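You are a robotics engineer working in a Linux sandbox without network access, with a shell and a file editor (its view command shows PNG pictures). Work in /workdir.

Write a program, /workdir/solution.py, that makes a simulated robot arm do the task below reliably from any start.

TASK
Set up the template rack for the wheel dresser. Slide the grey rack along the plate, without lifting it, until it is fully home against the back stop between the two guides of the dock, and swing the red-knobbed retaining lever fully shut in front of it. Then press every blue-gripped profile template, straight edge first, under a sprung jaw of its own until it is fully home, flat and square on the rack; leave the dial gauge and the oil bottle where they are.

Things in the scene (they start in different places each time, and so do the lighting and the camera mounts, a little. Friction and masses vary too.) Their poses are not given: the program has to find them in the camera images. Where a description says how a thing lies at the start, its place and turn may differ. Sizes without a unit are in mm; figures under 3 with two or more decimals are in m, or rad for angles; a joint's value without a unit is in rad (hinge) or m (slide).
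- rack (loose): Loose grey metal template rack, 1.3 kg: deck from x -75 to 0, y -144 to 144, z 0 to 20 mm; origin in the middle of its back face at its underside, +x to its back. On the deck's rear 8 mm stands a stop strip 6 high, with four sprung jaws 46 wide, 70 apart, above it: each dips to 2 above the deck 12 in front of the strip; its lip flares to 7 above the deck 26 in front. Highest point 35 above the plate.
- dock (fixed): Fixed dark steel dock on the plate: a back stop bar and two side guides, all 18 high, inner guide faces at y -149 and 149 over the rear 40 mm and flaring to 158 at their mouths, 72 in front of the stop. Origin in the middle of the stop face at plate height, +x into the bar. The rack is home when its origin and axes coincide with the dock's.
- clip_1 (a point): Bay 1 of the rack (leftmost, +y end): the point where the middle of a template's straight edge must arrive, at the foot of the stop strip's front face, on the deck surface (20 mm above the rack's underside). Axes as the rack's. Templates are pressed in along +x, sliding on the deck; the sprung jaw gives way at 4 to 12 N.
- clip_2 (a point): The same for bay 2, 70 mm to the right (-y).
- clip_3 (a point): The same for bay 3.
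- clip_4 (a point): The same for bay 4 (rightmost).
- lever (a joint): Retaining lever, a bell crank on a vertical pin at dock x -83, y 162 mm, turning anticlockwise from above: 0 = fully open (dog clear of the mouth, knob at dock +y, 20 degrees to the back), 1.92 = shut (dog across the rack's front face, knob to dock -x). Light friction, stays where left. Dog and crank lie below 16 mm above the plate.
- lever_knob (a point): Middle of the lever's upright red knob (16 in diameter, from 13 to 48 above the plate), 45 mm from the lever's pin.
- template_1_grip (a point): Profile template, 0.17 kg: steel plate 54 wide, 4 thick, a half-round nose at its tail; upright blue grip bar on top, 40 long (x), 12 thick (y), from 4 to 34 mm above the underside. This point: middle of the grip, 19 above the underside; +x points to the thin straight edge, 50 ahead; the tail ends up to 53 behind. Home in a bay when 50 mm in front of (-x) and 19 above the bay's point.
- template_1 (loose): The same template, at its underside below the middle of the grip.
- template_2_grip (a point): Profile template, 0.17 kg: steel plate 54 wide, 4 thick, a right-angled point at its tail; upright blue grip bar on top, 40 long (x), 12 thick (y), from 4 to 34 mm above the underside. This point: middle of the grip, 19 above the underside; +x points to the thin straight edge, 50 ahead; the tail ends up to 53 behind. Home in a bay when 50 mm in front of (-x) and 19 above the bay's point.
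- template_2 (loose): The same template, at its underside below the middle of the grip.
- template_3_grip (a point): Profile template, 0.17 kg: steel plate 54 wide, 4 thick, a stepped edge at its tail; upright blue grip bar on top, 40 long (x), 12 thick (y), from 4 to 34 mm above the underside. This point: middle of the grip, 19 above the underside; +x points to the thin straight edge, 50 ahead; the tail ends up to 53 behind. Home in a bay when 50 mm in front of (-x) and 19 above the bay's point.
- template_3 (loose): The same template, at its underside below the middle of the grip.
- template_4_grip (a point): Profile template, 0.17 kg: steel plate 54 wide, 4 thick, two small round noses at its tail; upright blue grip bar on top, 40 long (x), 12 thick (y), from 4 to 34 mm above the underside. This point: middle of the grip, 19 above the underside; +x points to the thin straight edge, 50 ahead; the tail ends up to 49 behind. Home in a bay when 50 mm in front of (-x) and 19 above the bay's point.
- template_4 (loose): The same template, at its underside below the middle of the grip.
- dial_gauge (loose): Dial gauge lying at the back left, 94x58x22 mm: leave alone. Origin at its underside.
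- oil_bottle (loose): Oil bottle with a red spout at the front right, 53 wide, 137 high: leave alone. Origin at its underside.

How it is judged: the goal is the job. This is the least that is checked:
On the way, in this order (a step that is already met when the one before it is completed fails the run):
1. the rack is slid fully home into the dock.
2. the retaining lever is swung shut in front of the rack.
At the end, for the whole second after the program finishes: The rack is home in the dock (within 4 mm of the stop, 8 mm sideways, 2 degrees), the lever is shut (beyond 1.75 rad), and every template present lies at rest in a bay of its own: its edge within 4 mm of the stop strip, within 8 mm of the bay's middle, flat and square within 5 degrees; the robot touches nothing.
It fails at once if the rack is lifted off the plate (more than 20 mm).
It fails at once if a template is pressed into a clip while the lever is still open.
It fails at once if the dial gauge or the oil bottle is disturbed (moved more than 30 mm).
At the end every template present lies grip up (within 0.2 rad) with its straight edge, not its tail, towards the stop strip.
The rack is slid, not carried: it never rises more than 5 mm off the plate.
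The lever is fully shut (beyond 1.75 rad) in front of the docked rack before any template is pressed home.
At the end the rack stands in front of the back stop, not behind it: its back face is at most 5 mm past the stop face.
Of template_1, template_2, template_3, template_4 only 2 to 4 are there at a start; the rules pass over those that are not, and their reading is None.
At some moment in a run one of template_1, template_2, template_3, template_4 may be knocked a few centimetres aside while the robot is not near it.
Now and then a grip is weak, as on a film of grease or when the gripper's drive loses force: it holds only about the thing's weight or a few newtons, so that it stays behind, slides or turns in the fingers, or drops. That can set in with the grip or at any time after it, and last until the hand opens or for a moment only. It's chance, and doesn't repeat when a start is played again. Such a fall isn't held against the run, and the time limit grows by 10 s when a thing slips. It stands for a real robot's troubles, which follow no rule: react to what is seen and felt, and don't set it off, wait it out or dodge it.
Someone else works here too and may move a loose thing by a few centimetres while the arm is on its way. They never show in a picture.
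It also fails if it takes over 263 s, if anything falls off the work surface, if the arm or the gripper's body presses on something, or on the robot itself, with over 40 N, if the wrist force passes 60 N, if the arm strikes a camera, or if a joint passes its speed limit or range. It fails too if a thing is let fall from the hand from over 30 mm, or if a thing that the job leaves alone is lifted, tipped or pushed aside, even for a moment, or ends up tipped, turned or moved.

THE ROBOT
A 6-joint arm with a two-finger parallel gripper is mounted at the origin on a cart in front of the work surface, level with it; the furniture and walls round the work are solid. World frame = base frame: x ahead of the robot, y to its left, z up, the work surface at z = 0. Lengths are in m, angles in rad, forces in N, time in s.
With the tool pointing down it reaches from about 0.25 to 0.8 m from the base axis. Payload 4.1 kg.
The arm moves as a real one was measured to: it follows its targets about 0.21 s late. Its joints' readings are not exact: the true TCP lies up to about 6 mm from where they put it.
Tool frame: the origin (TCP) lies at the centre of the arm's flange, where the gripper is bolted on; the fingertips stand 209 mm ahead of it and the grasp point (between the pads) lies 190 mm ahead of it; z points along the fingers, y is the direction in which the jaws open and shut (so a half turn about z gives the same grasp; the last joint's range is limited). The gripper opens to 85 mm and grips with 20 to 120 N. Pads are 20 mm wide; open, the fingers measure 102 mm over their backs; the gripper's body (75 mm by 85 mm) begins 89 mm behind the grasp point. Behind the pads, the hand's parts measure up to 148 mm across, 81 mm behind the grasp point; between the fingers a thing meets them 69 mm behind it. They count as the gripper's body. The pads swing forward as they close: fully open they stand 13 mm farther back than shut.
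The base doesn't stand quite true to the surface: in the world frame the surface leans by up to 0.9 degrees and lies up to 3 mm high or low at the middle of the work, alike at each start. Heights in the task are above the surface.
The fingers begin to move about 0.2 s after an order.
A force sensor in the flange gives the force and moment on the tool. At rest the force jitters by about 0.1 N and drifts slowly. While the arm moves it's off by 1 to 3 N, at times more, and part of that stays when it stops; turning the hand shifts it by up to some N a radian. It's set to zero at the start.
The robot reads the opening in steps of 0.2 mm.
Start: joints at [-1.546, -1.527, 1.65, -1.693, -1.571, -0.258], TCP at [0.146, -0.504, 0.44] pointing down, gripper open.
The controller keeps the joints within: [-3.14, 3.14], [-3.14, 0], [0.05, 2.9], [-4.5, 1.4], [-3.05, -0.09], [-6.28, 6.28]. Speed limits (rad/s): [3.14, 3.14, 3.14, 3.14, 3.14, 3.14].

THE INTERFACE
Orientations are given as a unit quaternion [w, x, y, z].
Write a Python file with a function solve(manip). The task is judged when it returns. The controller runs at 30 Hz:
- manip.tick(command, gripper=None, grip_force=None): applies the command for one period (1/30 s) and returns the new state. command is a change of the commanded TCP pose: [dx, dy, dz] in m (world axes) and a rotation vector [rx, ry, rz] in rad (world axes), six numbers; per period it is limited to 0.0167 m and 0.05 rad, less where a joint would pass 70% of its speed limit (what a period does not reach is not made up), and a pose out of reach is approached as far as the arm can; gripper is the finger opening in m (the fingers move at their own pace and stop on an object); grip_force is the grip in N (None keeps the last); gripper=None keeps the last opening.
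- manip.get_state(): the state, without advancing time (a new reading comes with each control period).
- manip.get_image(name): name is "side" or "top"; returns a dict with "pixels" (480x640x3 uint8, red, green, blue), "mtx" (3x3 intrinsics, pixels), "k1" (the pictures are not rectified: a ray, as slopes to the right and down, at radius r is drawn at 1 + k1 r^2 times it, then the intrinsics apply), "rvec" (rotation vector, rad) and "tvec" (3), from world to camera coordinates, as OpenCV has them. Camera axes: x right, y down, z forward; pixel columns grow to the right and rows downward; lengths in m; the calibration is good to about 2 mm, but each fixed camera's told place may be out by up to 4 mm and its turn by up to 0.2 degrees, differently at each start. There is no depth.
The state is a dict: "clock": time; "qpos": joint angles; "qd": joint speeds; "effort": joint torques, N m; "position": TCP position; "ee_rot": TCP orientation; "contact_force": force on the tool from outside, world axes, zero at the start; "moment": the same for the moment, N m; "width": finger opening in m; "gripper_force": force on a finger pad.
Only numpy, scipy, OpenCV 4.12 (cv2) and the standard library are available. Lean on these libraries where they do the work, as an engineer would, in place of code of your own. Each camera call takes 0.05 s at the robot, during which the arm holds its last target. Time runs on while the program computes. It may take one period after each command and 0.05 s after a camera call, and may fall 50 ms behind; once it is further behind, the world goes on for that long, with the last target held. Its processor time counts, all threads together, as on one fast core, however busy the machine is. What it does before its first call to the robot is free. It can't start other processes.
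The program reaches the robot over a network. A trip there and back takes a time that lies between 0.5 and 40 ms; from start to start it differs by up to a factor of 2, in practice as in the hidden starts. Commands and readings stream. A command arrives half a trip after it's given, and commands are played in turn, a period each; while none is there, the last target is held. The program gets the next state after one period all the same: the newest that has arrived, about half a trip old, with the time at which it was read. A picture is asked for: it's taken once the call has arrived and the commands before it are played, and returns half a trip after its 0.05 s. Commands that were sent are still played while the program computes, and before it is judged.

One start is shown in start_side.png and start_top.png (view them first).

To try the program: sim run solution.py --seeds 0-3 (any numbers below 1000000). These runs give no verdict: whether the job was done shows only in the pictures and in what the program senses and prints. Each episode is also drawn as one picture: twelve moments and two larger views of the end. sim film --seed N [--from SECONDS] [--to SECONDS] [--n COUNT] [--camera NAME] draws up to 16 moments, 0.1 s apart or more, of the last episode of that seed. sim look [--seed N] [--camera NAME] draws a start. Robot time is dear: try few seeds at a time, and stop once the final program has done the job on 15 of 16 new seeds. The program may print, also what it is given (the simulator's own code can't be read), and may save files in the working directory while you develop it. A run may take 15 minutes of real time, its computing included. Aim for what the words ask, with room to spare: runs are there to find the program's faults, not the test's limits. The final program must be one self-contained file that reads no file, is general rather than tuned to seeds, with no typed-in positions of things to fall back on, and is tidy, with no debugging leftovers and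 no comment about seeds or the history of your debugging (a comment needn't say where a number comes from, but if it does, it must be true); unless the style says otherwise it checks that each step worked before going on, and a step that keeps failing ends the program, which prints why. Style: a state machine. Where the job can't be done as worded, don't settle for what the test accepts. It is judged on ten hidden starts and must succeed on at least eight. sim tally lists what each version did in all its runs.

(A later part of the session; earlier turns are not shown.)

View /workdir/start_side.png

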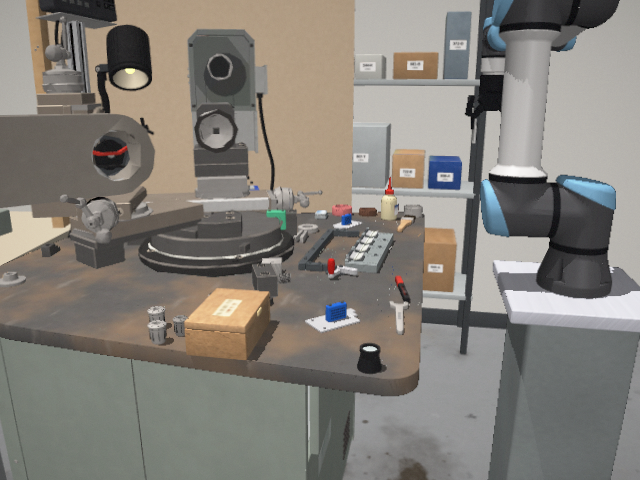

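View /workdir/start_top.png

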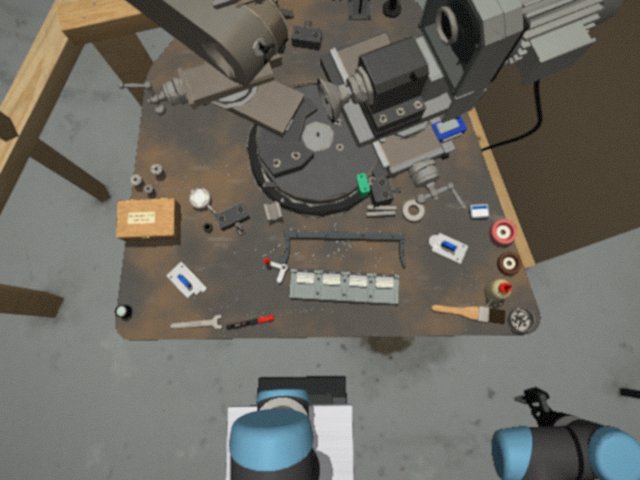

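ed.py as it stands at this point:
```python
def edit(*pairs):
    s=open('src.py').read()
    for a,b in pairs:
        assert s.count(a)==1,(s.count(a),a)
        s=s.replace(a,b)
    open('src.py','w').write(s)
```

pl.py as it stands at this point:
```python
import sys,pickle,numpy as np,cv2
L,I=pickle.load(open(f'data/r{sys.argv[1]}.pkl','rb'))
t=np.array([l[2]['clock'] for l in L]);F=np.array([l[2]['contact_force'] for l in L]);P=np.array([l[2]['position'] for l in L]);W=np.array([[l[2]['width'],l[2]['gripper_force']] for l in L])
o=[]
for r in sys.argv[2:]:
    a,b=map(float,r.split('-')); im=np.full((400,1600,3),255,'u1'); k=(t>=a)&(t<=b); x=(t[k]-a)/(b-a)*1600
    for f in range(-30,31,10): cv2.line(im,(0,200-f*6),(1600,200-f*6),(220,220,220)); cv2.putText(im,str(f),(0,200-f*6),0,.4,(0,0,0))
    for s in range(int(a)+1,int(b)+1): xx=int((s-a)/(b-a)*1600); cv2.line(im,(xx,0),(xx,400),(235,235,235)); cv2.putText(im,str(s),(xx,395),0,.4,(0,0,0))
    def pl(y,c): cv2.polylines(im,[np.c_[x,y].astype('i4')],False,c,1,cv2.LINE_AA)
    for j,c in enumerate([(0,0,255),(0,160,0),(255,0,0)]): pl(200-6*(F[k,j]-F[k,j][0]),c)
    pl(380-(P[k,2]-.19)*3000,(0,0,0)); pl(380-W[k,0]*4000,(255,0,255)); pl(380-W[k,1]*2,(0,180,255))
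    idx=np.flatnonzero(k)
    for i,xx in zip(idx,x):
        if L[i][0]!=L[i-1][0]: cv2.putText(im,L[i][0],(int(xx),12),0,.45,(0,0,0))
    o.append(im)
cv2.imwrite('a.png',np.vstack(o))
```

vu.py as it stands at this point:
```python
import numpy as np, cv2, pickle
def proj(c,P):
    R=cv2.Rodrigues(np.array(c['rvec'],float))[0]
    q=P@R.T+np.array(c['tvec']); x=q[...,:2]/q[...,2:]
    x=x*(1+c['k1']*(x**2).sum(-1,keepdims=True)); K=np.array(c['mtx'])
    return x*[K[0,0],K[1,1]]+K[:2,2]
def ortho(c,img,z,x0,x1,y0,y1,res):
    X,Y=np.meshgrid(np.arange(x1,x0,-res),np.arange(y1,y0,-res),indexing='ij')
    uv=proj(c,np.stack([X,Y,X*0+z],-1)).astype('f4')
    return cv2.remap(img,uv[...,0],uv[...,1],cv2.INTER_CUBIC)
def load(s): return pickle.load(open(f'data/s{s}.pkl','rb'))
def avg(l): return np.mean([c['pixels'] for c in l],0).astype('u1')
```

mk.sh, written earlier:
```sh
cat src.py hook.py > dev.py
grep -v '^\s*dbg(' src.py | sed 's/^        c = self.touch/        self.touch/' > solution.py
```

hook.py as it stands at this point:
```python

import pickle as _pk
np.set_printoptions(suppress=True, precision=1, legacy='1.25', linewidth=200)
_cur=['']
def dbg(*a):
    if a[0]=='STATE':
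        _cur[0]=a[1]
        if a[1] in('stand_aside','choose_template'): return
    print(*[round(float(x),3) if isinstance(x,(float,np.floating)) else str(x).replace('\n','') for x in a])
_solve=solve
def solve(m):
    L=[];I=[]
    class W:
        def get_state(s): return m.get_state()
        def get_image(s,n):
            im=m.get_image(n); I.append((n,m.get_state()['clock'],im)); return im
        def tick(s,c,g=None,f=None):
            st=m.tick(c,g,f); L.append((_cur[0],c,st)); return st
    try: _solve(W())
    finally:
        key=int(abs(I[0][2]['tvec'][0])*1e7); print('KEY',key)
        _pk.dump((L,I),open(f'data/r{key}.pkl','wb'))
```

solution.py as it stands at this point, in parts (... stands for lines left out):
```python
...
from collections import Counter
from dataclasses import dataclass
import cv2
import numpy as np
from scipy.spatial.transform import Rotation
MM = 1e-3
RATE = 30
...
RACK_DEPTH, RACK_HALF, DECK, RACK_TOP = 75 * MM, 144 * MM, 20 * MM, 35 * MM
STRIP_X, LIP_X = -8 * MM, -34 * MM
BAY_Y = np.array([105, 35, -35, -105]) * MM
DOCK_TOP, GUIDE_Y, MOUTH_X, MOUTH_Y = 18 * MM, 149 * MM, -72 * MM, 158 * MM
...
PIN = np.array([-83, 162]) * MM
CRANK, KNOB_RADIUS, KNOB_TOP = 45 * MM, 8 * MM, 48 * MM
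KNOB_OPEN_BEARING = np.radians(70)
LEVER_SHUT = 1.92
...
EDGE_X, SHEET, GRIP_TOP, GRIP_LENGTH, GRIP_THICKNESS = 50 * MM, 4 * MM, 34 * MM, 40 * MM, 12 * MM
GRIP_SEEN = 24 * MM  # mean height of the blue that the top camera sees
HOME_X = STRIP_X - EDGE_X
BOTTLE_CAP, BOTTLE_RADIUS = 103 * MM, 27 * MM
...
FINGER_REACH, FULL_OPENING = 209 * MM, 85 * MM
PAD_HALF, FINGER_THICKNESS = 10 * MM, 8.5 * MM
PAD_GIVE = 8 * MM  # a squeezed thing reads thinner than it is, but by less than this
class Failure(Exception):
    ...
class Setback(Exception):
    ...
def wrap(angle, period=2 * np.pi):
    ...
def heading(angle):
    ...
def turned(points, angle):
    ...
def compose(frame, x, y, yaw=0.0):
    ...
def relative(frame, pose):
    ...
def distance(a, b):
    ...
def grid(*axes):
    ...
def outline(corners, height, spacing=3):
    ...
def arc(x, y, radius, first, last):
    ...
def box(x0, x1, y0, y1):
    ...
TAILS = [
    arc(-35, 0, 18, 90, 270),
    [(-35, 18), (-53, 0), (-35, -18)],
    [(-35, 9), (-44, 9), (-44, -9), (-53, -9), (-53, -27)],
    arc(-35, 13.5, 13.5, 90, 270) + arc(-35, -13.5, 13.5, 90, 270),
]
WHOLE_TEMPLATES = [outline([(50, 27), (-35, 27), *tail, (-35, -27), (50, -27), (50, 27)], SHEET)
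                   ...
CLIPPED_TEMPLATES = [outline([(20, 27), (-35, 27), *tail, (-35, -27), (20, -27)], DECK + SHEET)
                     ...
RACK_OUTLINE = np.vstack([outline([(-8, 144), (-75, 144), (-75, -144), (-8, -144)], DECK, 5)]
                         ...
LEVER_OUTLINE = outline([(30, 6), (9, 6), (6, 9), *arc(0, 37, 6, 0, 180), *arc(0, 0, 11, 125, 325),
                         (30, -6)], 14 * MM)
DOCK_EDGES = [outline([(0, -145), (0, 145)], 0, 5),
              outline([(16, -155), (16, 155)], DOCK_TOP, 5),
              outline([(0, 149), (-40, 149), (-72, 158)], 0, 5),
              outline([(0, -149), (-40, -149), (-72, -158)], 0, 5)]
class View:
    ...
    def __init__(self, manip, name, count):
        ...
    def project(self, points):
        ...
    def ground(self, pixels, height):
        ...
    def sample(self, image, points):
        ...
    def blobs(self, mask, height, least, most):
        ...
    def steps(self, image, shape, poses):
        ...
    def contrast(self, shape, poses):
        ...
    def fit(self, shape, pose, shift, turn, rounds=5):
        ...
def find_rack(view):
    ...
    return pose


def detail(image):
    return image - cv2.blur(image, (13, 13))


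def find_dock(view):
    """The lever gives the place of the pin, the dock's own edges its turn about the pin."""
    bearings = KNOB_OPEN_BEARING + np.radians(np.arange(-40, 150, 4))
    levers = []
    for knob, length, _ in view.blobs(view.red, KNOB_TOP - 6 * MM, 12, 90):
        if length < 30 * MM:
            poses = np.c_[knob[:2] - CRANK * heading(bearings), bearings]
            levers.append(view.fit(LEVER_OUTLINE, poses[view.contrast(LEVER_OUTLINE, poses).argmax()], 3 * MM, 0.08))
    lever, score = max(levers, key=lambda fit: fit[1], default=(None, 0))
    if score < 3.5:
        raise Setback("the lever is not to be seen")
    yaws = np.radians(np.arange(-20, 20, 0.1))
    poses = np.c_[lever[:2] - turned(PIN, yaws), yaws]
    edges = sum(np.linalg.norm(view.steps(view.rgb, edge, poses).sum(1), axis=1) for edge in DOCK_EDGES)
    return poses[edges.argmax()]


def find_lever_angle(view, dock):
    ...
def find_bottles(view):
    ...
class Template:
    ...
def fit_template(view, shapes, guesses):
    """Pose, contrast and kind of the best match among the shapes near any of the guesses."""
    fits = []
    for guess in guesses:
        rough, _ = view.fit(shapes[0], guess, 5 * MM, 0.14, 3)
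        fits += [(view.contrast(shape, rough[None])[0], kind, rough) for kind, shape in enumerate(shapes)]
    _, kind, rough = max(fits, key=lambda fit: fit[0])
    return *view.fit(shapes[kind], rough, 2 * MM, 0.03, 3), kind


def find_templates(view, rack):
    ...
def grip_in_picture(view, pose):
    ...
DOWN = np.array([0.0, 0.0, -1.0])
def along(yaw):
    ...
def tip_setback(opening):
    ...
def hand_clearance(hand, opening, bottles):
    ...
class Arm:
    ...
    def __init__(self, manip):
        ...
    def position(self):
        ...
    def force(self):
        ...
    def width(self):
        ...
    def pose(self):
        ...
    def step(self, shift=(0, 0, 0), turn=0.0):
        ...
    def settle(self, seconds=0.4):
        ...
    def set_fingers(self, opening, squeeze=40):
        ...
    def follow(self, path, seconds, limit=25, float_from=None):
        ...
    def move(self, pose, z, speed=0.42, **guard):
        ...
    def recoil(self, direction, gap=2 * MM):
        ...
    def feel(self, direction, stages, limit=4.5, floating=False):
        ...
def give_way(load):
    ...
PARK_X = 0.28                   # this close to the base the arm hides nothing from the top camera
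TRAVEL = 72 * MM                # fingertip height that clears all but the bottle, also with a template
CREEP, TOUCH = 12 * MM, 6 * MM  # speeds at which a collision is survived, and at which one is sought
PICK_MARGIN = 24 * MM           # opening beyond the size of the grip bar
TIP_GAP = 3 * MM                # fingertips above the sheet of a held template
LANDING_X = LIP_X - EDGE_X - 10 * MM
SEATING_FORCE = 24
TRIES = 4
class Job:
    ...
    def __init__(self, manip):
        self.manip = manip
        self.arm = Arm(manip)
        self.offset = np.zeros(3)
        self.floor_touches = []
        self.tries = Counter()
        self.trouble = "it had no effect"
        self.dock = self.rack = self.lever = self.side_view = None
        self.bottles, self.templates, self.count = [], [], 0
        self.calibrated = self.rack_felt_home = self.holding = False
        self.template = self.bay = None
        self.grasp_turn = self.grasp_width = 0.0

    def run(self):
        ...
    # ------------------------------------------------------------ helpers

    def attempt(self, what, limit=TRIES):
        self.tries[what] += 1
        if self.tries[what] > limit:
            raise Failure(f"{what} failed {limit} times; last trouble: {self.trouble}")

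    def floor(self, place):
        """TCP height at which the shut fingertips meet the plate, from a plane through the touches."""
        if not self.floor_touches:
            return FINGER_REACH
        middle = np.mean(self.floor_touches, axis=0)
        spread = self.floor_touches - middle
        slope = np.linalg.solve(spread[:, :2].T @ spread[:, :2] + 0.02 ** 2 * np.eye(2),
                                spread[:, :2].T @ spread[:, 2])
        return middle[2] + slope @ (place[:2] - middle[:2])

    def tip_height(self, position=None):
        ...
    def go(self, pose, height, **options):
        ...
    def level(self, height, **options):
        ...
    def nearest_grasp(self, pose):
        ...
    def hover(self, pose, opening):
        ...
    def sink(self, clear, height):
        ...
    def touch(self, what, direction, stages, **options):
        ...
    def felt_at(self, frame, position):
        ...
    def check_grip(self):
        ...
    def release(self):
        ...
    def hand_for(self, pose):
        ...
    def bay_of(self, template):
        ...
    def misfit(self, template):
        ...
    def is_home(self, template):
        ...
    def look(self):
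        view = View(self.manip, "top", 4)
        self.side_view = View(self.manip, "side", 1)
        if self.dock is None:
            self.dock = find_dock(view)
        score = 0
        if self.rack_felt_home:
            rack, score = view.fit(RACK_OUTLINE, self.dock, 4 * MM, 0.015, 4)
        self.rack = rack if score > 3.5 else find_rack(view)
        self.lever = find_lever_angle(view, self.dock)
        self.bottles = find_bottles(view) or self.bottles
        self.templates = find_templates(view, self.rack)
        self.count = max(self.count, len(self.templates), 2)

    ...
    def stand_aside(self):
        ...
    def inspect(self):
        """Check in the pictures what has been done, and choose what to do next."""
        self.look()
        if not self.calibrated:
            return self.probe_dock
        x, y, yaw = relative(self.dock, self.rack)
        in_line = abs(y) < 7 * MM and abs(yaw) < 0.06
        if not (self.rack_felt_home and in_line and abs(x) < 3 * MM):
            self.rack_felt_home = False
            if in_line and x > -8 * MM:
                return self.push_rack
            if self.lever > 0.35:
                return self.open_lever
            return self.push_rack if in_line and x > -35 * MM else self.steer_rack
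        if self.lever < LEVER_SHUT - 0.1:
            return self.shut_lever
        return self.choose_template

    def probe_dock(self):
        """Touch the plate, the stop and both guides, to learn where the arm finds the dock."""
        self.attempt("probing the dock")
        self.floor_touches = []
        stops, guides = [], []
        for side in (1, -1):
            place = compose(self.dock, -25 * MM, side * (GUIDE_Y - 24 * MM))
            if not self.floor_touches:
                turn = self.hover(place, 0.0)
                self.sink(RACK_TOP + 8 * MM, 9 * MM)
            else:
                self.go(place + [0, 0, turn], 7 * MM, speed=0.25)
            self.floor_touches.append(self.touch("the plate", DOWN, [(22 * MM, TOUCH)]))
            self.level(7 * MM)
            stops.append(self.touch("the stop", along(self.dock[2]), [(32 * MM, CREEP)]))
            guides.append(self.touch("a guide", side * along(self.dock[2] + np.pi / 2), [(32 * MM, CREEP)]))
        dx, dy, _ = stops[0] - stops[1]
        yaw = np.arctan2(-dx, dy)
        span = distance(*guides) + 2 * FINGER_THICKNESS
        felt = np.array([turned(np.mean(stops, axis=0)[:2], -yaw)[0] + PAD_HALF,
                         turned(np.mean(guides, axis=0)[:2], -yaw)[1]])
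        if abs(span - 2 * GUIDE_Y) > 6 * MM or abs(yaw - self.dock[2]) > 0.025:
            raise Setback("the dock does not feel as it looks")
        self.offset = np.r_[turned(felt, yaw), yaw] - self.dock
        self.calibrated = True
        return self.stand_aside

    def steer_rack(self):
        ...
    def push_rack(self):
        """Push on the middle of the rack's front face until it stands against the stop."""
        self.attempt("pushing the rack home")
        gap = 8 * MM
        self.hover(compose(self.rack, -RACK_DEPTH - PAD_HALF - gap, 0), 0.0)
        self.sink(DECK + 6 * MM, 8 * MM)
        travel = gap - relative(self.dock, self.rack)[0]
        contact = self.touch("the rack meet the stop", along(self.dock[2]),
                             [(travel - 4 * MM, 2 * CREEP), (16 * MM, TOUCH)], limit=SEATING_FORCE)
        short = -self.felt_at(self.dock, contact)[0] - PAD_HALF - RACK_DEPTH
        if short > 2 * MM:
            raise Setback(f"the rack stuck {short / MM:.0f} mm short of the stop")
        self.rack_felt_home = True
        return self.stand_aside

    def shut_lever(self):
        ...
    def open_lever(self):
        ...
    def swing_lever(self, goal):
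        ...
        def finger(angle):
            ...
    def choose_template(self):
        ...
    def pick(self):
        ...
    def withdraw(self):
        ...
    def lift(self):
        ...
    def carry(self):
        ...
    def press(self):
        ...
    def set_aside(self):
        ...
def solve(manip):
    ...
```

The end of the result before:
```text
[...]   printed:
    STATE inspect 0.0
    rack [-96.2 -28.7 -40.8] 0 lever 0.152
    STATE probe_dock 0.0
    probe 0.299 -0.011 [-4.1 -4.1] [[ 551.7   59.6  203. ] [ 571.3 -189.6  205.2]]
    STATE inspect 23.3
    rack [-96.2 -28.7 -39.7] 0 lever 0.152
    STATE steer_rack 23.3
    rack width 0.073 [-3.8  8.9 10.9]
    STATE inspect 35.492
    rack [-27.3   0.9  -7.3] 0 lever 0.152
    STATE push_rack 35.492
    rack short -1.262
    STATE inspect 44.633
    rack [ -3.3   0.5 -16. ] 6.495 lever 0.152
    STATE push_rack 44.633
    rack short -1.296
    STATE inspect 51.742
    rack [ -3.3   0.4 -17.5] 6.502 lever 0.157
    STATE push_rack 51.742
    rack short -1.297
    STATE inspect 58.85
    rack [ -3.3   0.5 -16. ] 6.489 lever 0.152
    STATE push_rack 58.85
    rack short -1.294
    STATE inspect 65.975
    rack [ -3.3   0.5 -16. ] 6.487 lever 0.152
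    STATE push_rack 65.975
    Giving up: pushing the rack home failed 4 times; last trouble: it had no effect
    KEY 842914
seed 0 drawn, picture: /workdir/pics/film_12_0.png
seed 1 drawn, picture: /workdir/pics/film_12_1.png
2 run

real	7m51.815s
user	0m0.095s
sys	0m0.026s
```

```bash
cd /workdir; python3 - <<'E'
from ed import edit
edit(('''    fits = []
    for guess in guesses:
        rough, _ = view.fit(shapes[0], guess, 5 * MM, 0.14, 3)
        fits += [(view.contrast(shape, rough[None])[0], kind, rough) for kind, shape in enumerate(shapes)]
    _, kind, rough = max(fits, key=lambda fit: fit[0])
    return *view.fit(shapes[kind], rough, 2 * MM, 0.03, 3), kind''','''    fits = [(*view.fit(shape[::2], guess, 4 * MM, 0.12, 2), kind)
            for guess in guesses for kind, shape in enumerate(shapes)]
    rough, _, kind = max(fits, key=lambda fit: fit[1])
    return *view.fit(shapes[kind], rough, 1.5 * MM, 0.03, 3), kind'''),
('''    poses = np.c_[lever[:2] - turned(PIN, yaws), yaws]
''','''    poses = dock_poses(lever, yaws)
'''),
('''def find_dock(view):''','''def dock_poses(pin, yaws):
    """The dock's poses for the given turns about the lever's pin."""
    return np.c_[pin[:2] - turned(PIN, np.asarray(yaws)), yaws]


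def find_dock(view):'''),
("        self.offset = np.zeros(3)\n",""),
("self.dock = self.rack = self.lever","self.dock = self.felt_dock = self.rack = self.lever"),
("self.calibrated = self.rack_felt_home = self.holding","self.rack_felt_home = self.just_pushed = self.holding"),
("if not self.calibrated:","if self.felt_dock is None:"),
('''> 0.025:
            raise Setback("the dock does not feel as it looks")
        self.offset = np.r_[turned(felt, yaw), yaw] - self.dock
        self.calibrated = True
''','''> 0.05:
            raise Setback("the dock does not feel as it looks")
        self.felt_dock = np.r_[turned(felt, yaw), yaw]
        self.turn_dock(yaw)
'''),
('''    def floor(self, place):''','''    @property
    def offset(self):
        return np.zeros(3) if self.felt_dock is None else self.felt_dock - self.dock

    def turn_dock(self, yaw):
        """Adopt a better measure of the dock's turn than its dim edges give."""
        self.dock = dock_poses(compose(self.dock, *PIN), [yaw])[0]

    def floor(self, place):'''),
('''        self.lever = find_lever_angle''','''        if self.just_pushed and abs(self.rack[2] - self.felt_dock[2]) < 0.025:
            self.turn_dock(self.rack[2])
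        self.just_pushed = False
        self.lever = find_lever_angle'''),
("if short > 2 * MM:","if short > 1 * MM:"),
("        self.rack_felt_home = True\n","        self.rack_felt_home = self.just_pushed = True\n"),
)
s=open('hook.py').read()
s=s.replace("im=m.get_image(n); I.append((n,m.get_state()['clock'],im)); return im","""im=m.get_image(n)
            if not I or I[-1][0]!=n or n=='side': I.append((n,m.get_state()['clock'],dict(im,pixels=cv2.imencode('.jpg',im['pixels'],[1,97,cv2.IMWRITE_JPEG_SAMPLING_FACTOR,cv2.IMWRITE_JPEG_SAMPLING_FACTOR_444])[1])))
            return im""").replace("def dbg(*a):\n","def dbg(*a):\n    if a[:2]==('STATE','withdraw') and STOP: raise Failure('dev stop')\n").replace("_cur=['']","_cur=['']\nSTOP=1")
open('hook.py','w').write(s)
E
rm data/r*; sh mk.sh; time sim run dev.py --seeds 0-1 > r.log;  grep -v 'tpl . False' r.log; grep 'tpl . False' r.log | sort | awk 'NR%5==0'
```

```text
seed 0: ran (152.99 s, 1.57 s of it while the program computed)
  peaks (forces smoothed over 0.04 s; joint_speed as a share of its limit): {'wrist_N': 36.05, 'joint_speed': 0.61}; upsets: ['template_1 knocked at 46.3 s']
  printed:
    STATE inspect 0.0
    rack [-91.8 -30.5 -71.3] 0 lever 0.191
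    STATE probe_dock 0.0
    probe 0.299 0.01 [-6.2  1.7] [[ 567.9   33.6  203.2] [ 569.6 -216.4  205.5]]
    STATE inspect 22.825
    rack [-93.6 -30.4 -80.5] 0 lever 0.175
    STATE steer_rack 22.825
    rack width 0.073 [-4.7 -8.1 11.8]
    STATE inspect 35.042
    rack [-25.5   0.7  -3.1] 0 lever 0.175
    STATE push_rack 35.042
    rack short -1.276
    STATE inspect 43.983
    rack [0.2 1.2 0. ] 7.023 lever 0.189
    STATE shut_lever 43.983
    lever end [  -1.7    4.1 3124.7]
    STATE inspect 55.858
    rack [ 0.4  0.9 -5.6] 6.862 lever 1.943
    STATE pick 55.858
    side shift [ 0. -0.] room [693.7 717.9]
    rise 0.431 [534.4 252.5 204.6]
    width 7.426 81.128
    STATE carry 63.158
    64 s, carry: the grip bar is not between the pads
    STATE inspect 65.525
    rack [ 0.4  1.1 -2.7] 6.903 lever 1.943
    STATE pick 65.525
    rise 0.044 [534.6 253.6 204.6]
    width 7.426 81.046
    STATE carry 72.342
    landed 0.56
    STATE press 77.775
    pressed 2.24
    STATE inspect 83.508
    rack [ 0.5  0.7 -5. ] 6.034 lever 1.948
    tpl 3 True [-59.1 -34.4  23.7] 7.892 [  0.3  -1.3 -27.1]
    STATE pick 83.508
    side shift [ 0.  -0.1] room [673.  655.9]
    rise 0.451 [430.9 228.2 205.7]
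    width 7.426 80.903
    STATE carry 91.142
    landed 0.17
    STATE press 97.708
    pressed 0.698
    STATE inspect 103.142
    rack [ 0.5  0.5 -5. ] 5.361 lever 1.943
    tpl 1 True [-59.4  35.3  12. ] 7.807 [ 0.1 -0.8  6.1]
    tpl 3 True [-59.1 -34.2  20.7] 7.903 [  0.3  -1.3 -24. ]
    STATE pick 103.142
    side shift [0.1 0. ] room [ 7.8 17.9]
    rise 0.226 [ 447.7 -435.   211.7]
    width 7.426 80.612
    STATE carry 110.742
    landed -0.368
    STATE press 117.942
    pressed 3.428
    STATE inspect 123.875
    rack [ 0.9  0.7 -1.5] 4.697 lever 1.943
    tpl 0 True [ -58.9 -105.3   26.8] 7.739 [ 0.7 -0.8  6.7]
    tpl 1 True [-59.7  35.3   8.6] 7.822 [ 0.1 -0.8  6.1]
    tpl 3 True [-59.6 -34.   20.9] 7.957 [  0.3  -1.4 -27.8]
    STATE pick 123.875
    side shift [ 0.  -0.1] room [764.4 770.6]
    rise 0.215 [466.6 327.7 204.7]
    width 7.426 80.876
    STATE carry 132.025
    133 s, carry: the grip bar is not between the pads
    STATE inspect 134.158
    rack [ 0.9  0.4 -0.7] 4.747 lever 1.943
    tpl 0 True [ -59.  -104.7   26.5] 7.824 [ 0.9 -0.9 -3.7]
    tpl 1 True [-59.7  35.8  10.8] 7.945 [ 0.2 -1.   3. ]
    tpl 3 True [-59.6 -33.8  17.1] 8.111 [  0.3  -1.3 -24.7]
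    STATE pick 134.158
    rise 0.169 [467.7 329.3 204.7]
    width 7.426 80.867
    STATE carry 140.683
    landed 0.125
    STATE press 145.95
    pressed -0.714
    STATE inspect 151.15
    rack [0.9 0.5 3.4] 4.236 lever 1.947
    tpl 0 True [ -59.4 -104.7   25.7] 7.726 [ 0.7 -0.9  3. ]
    tpl 2 True [-59.1 105.5  23.9] 7.582 [-0.2 -0.6  6.1]
    tpl 1 True [-59.5  35.9   9.1] 7.891 [ 0.1 -0.9  0.7]
    tpl 3 True [-59.7 -33.7  13. ] 8.003 [  0.3  -1.3 -24.7]
    Done: rack home, lever shut, 4 templates in their bays.
    KEY 775629
seed 1: ran (137.06 s, 1.48 s of it while the program computed)
  peaks (forces smoothed over 0.04 s; joint_speed as a share of its limit): {'wrist_N': 38.24, 'joint_speed': 0.63}; upsets: ['template_3 knocked at 38.7 s']
  printed:
    STATE inspect 0.0
    rack [-96.2 -28.7 -40.8] 0 lever 0.152
    STATE probe_dock 0.0
    probe 0.299 -0.011 [-4.1 -4.1] [[ 551.7   59.6  203.1] [ 571.3 -189.6  205.2]]
    STATE inspect 23.242
    rack [-94.1 -28.8 -29.4] 0 lever 0.164
    STATE steer_rack 23.242
    rack width 0.073 [-4.   9.3 10.6]
    STATE inspect 35.425
    rack [-25.5   0.8  -1.9] 0 lever 0.164
    STATE push_rack 35.425
    rack short -1.272
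    STATE inspect 44.392
    rack [-0.7  1.2  0. ] 6.501 lever 0.168
    STATE shut_lever 44.392
    lever end [  -1.7    3.6 3074.3]
    STATE inspect 56.225
    rack [-0.4  1.3 -4.5] 6.336 lever 1.926
    STATE pick 56.225
    side shift [0.2 0. ] room [713.2 676.8]
    rise 0.402 [521.4 254.6 204.8]
    width 7.426 80.783
    STATE carry 64.458
    landed 0.171
    STATE press 70.892
    pressed 1.239
    STATE inspect 76.425
    rack [-0.3  0.9 -3.5] 5.567 lever 1.926
    tpl 3 True [-58.6 -35.1  -7.6] 7.111 [  0.4   1.1 -21. ]
    STATE pick 76.425
    side shift [-0.  -0.1] room [687.9 648.3]
    rise 0.775 [400.2 226.2 206. ]
    width 7.426 80.911
    STATE carry 84.283
    landed -0.026
    STATE press 90.083
    pressed -0.101
    STATE inspect 95.35
    rack [-0.1  0.7 -4.8] 4.994 lever 1.926
    tpl 3 True [-58.8 -35.   -4.1] 7.191 [  0.4   1.1 -23.3]
    tpl 2 True [-59.1  34.9  30.6] 6.761 [  0.8   1.  -87.7]
    STATE pick 95.35
    side shift [0.1 0.3] room [64.2 19.2]
    rise 0.43 [ 501.1 -411.7  211.1]
    width 7.426 80.772
    STATE carry 103.858
    landed 0.175
    STATE press 109.425
    pressed 1.186
    STATE inspect 114.958
    rack [0.3 0.7 0.2] 4.359 lever 1.926
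    tpl 1 True [ -59.6 -105.     3. ] 7.069 [  0.7   0.5 -33.8]
    tpl 3 True [-59.2 -34.4  -0.8] 7.136 [  0.2   0.7 -31.5]
    tpl 2 True [-59.3  35.3  25.7] 6.786 [  0.8   1.  -87.7]
    STATE pick 114.958
    side shift [ 0.3 -0. ] room [836.  798.4]
    rise 0.257 [455.2 378.8 204.4]
    width 7.426 80.811
    STATE carry 123.375
    landed -0.451
    STATE press 129.775
    pressed -0.965
    STATE inspect 134.908
    rack [0.2 0.5 0.3] 3.875 lever 1.926
    tpl 1 True [ -59.5 -104.8    4. ] 7.041 [  0.8   0.4 -28.6]
    tpl 3 True [-59.2 -34.4 -12.3] 7.187 [  0.2   1.  -20.2]
    tpl 2 True [-59.3  35.5  27.9] 6.82 [  0.8   1.  -90. ]
    tpl 0 True [-59.1 105.5 -12.3] 6.509 [  1.3   0.8 -30. ]
    Done: rack home, lever shut, 4 templates in their bays.
    KEY 842914
seed 0 drawn, picture: /workdir/pics/film_14_0.png
seed 1 drawn, picture: /workdir/pics/film_14_1.png
2 run
    tpl 0 False [  -99.2   452.3 -1866.9] 7.402 [  -0.1   -0.5 3112.3]
    tpl 0 False [ -101.1   451.5 -1862. ] 7.406 [  -0.1   -0.4 3122.8]
    tpl 0 False [-141.7 -345.6 2540.6] 8.065 [  0.5  -0.3 -33. ]
    tpl 1 False [ -87.   344.1 2312.7] 9.607 [ -0.6   0.7 -53.3]
    tpl 1 False [-101.8 -340.3 1198.4] 7.651 [ 1.4  0.6 56.3]
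    tpl 1 False [-156.2  317.2 2246.1] 9.649 [ -0.6   0.7 -53.3]
    tpl 2 False [ -164.2   302.6 -1355.9] 6.794 [  -0.3   -0.6 3125.9]
    tpl 2 False [-117.4  419.3 -526.2] 9.183 [   0.3   -0.2 3064.4]
    tpl 2 False [-120.  417. -529.] 9.076 [   0.9   -0.4 3093.6]
    tpl 3 False [  -40.    323.8 -1988.6] 7.492 [   0.2   -0.7 3109.4]
    tpl 3 False [-50.5 341.2  83.2] 9.388 [   -0.8    -0.3 -3057.6]

real	5m39.382s
user	0m0.036s
sys	0m0.009s
```

```bash
cd /workdir; python3 pl.py 775629 58-84 116-135 23-45; cat > fin.py <<'E'
import sys,re; from vu import *
o=[]
for k in re.findall(r'KEY (\d+)',open(sys.argv[1]).read()):
    L,I=pickle.load(open(f'data/r{k}.pkl','rb'))
    t=[i[2] for i in I if i[0]=='top'][-1]; s=[i[2] for i in I if i[0]=='side'][-1]
    a=ortho(t,cv2.imdecode(t['pixels'],1),.02,.38,.64,-.34,.14,.0008)[:320,:600]
    u,v=proj(s,np.array([.52,-.08,.02])).astype(int)
    b=cv2.resize(cv2.imdecode(s['pixels'],1)[v-40:v+40,u-45:u+45],None,fx=4,fy=4,interpolation=cv2.INTER_CUBIC)
    o.append(np.hstack([a,b]))
if len(o)%2: o.append(o[0]*0)
cv2.imwrite('b.png',np.vstack([np.hstack(o[i:i+2]) for i in range(0,len(o),2)])[...,::-1])
E
python3 fin.py r.log
```

View /workdir/a.png

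View /workdir/b.png

View /workdir/pics/film_14_0.png

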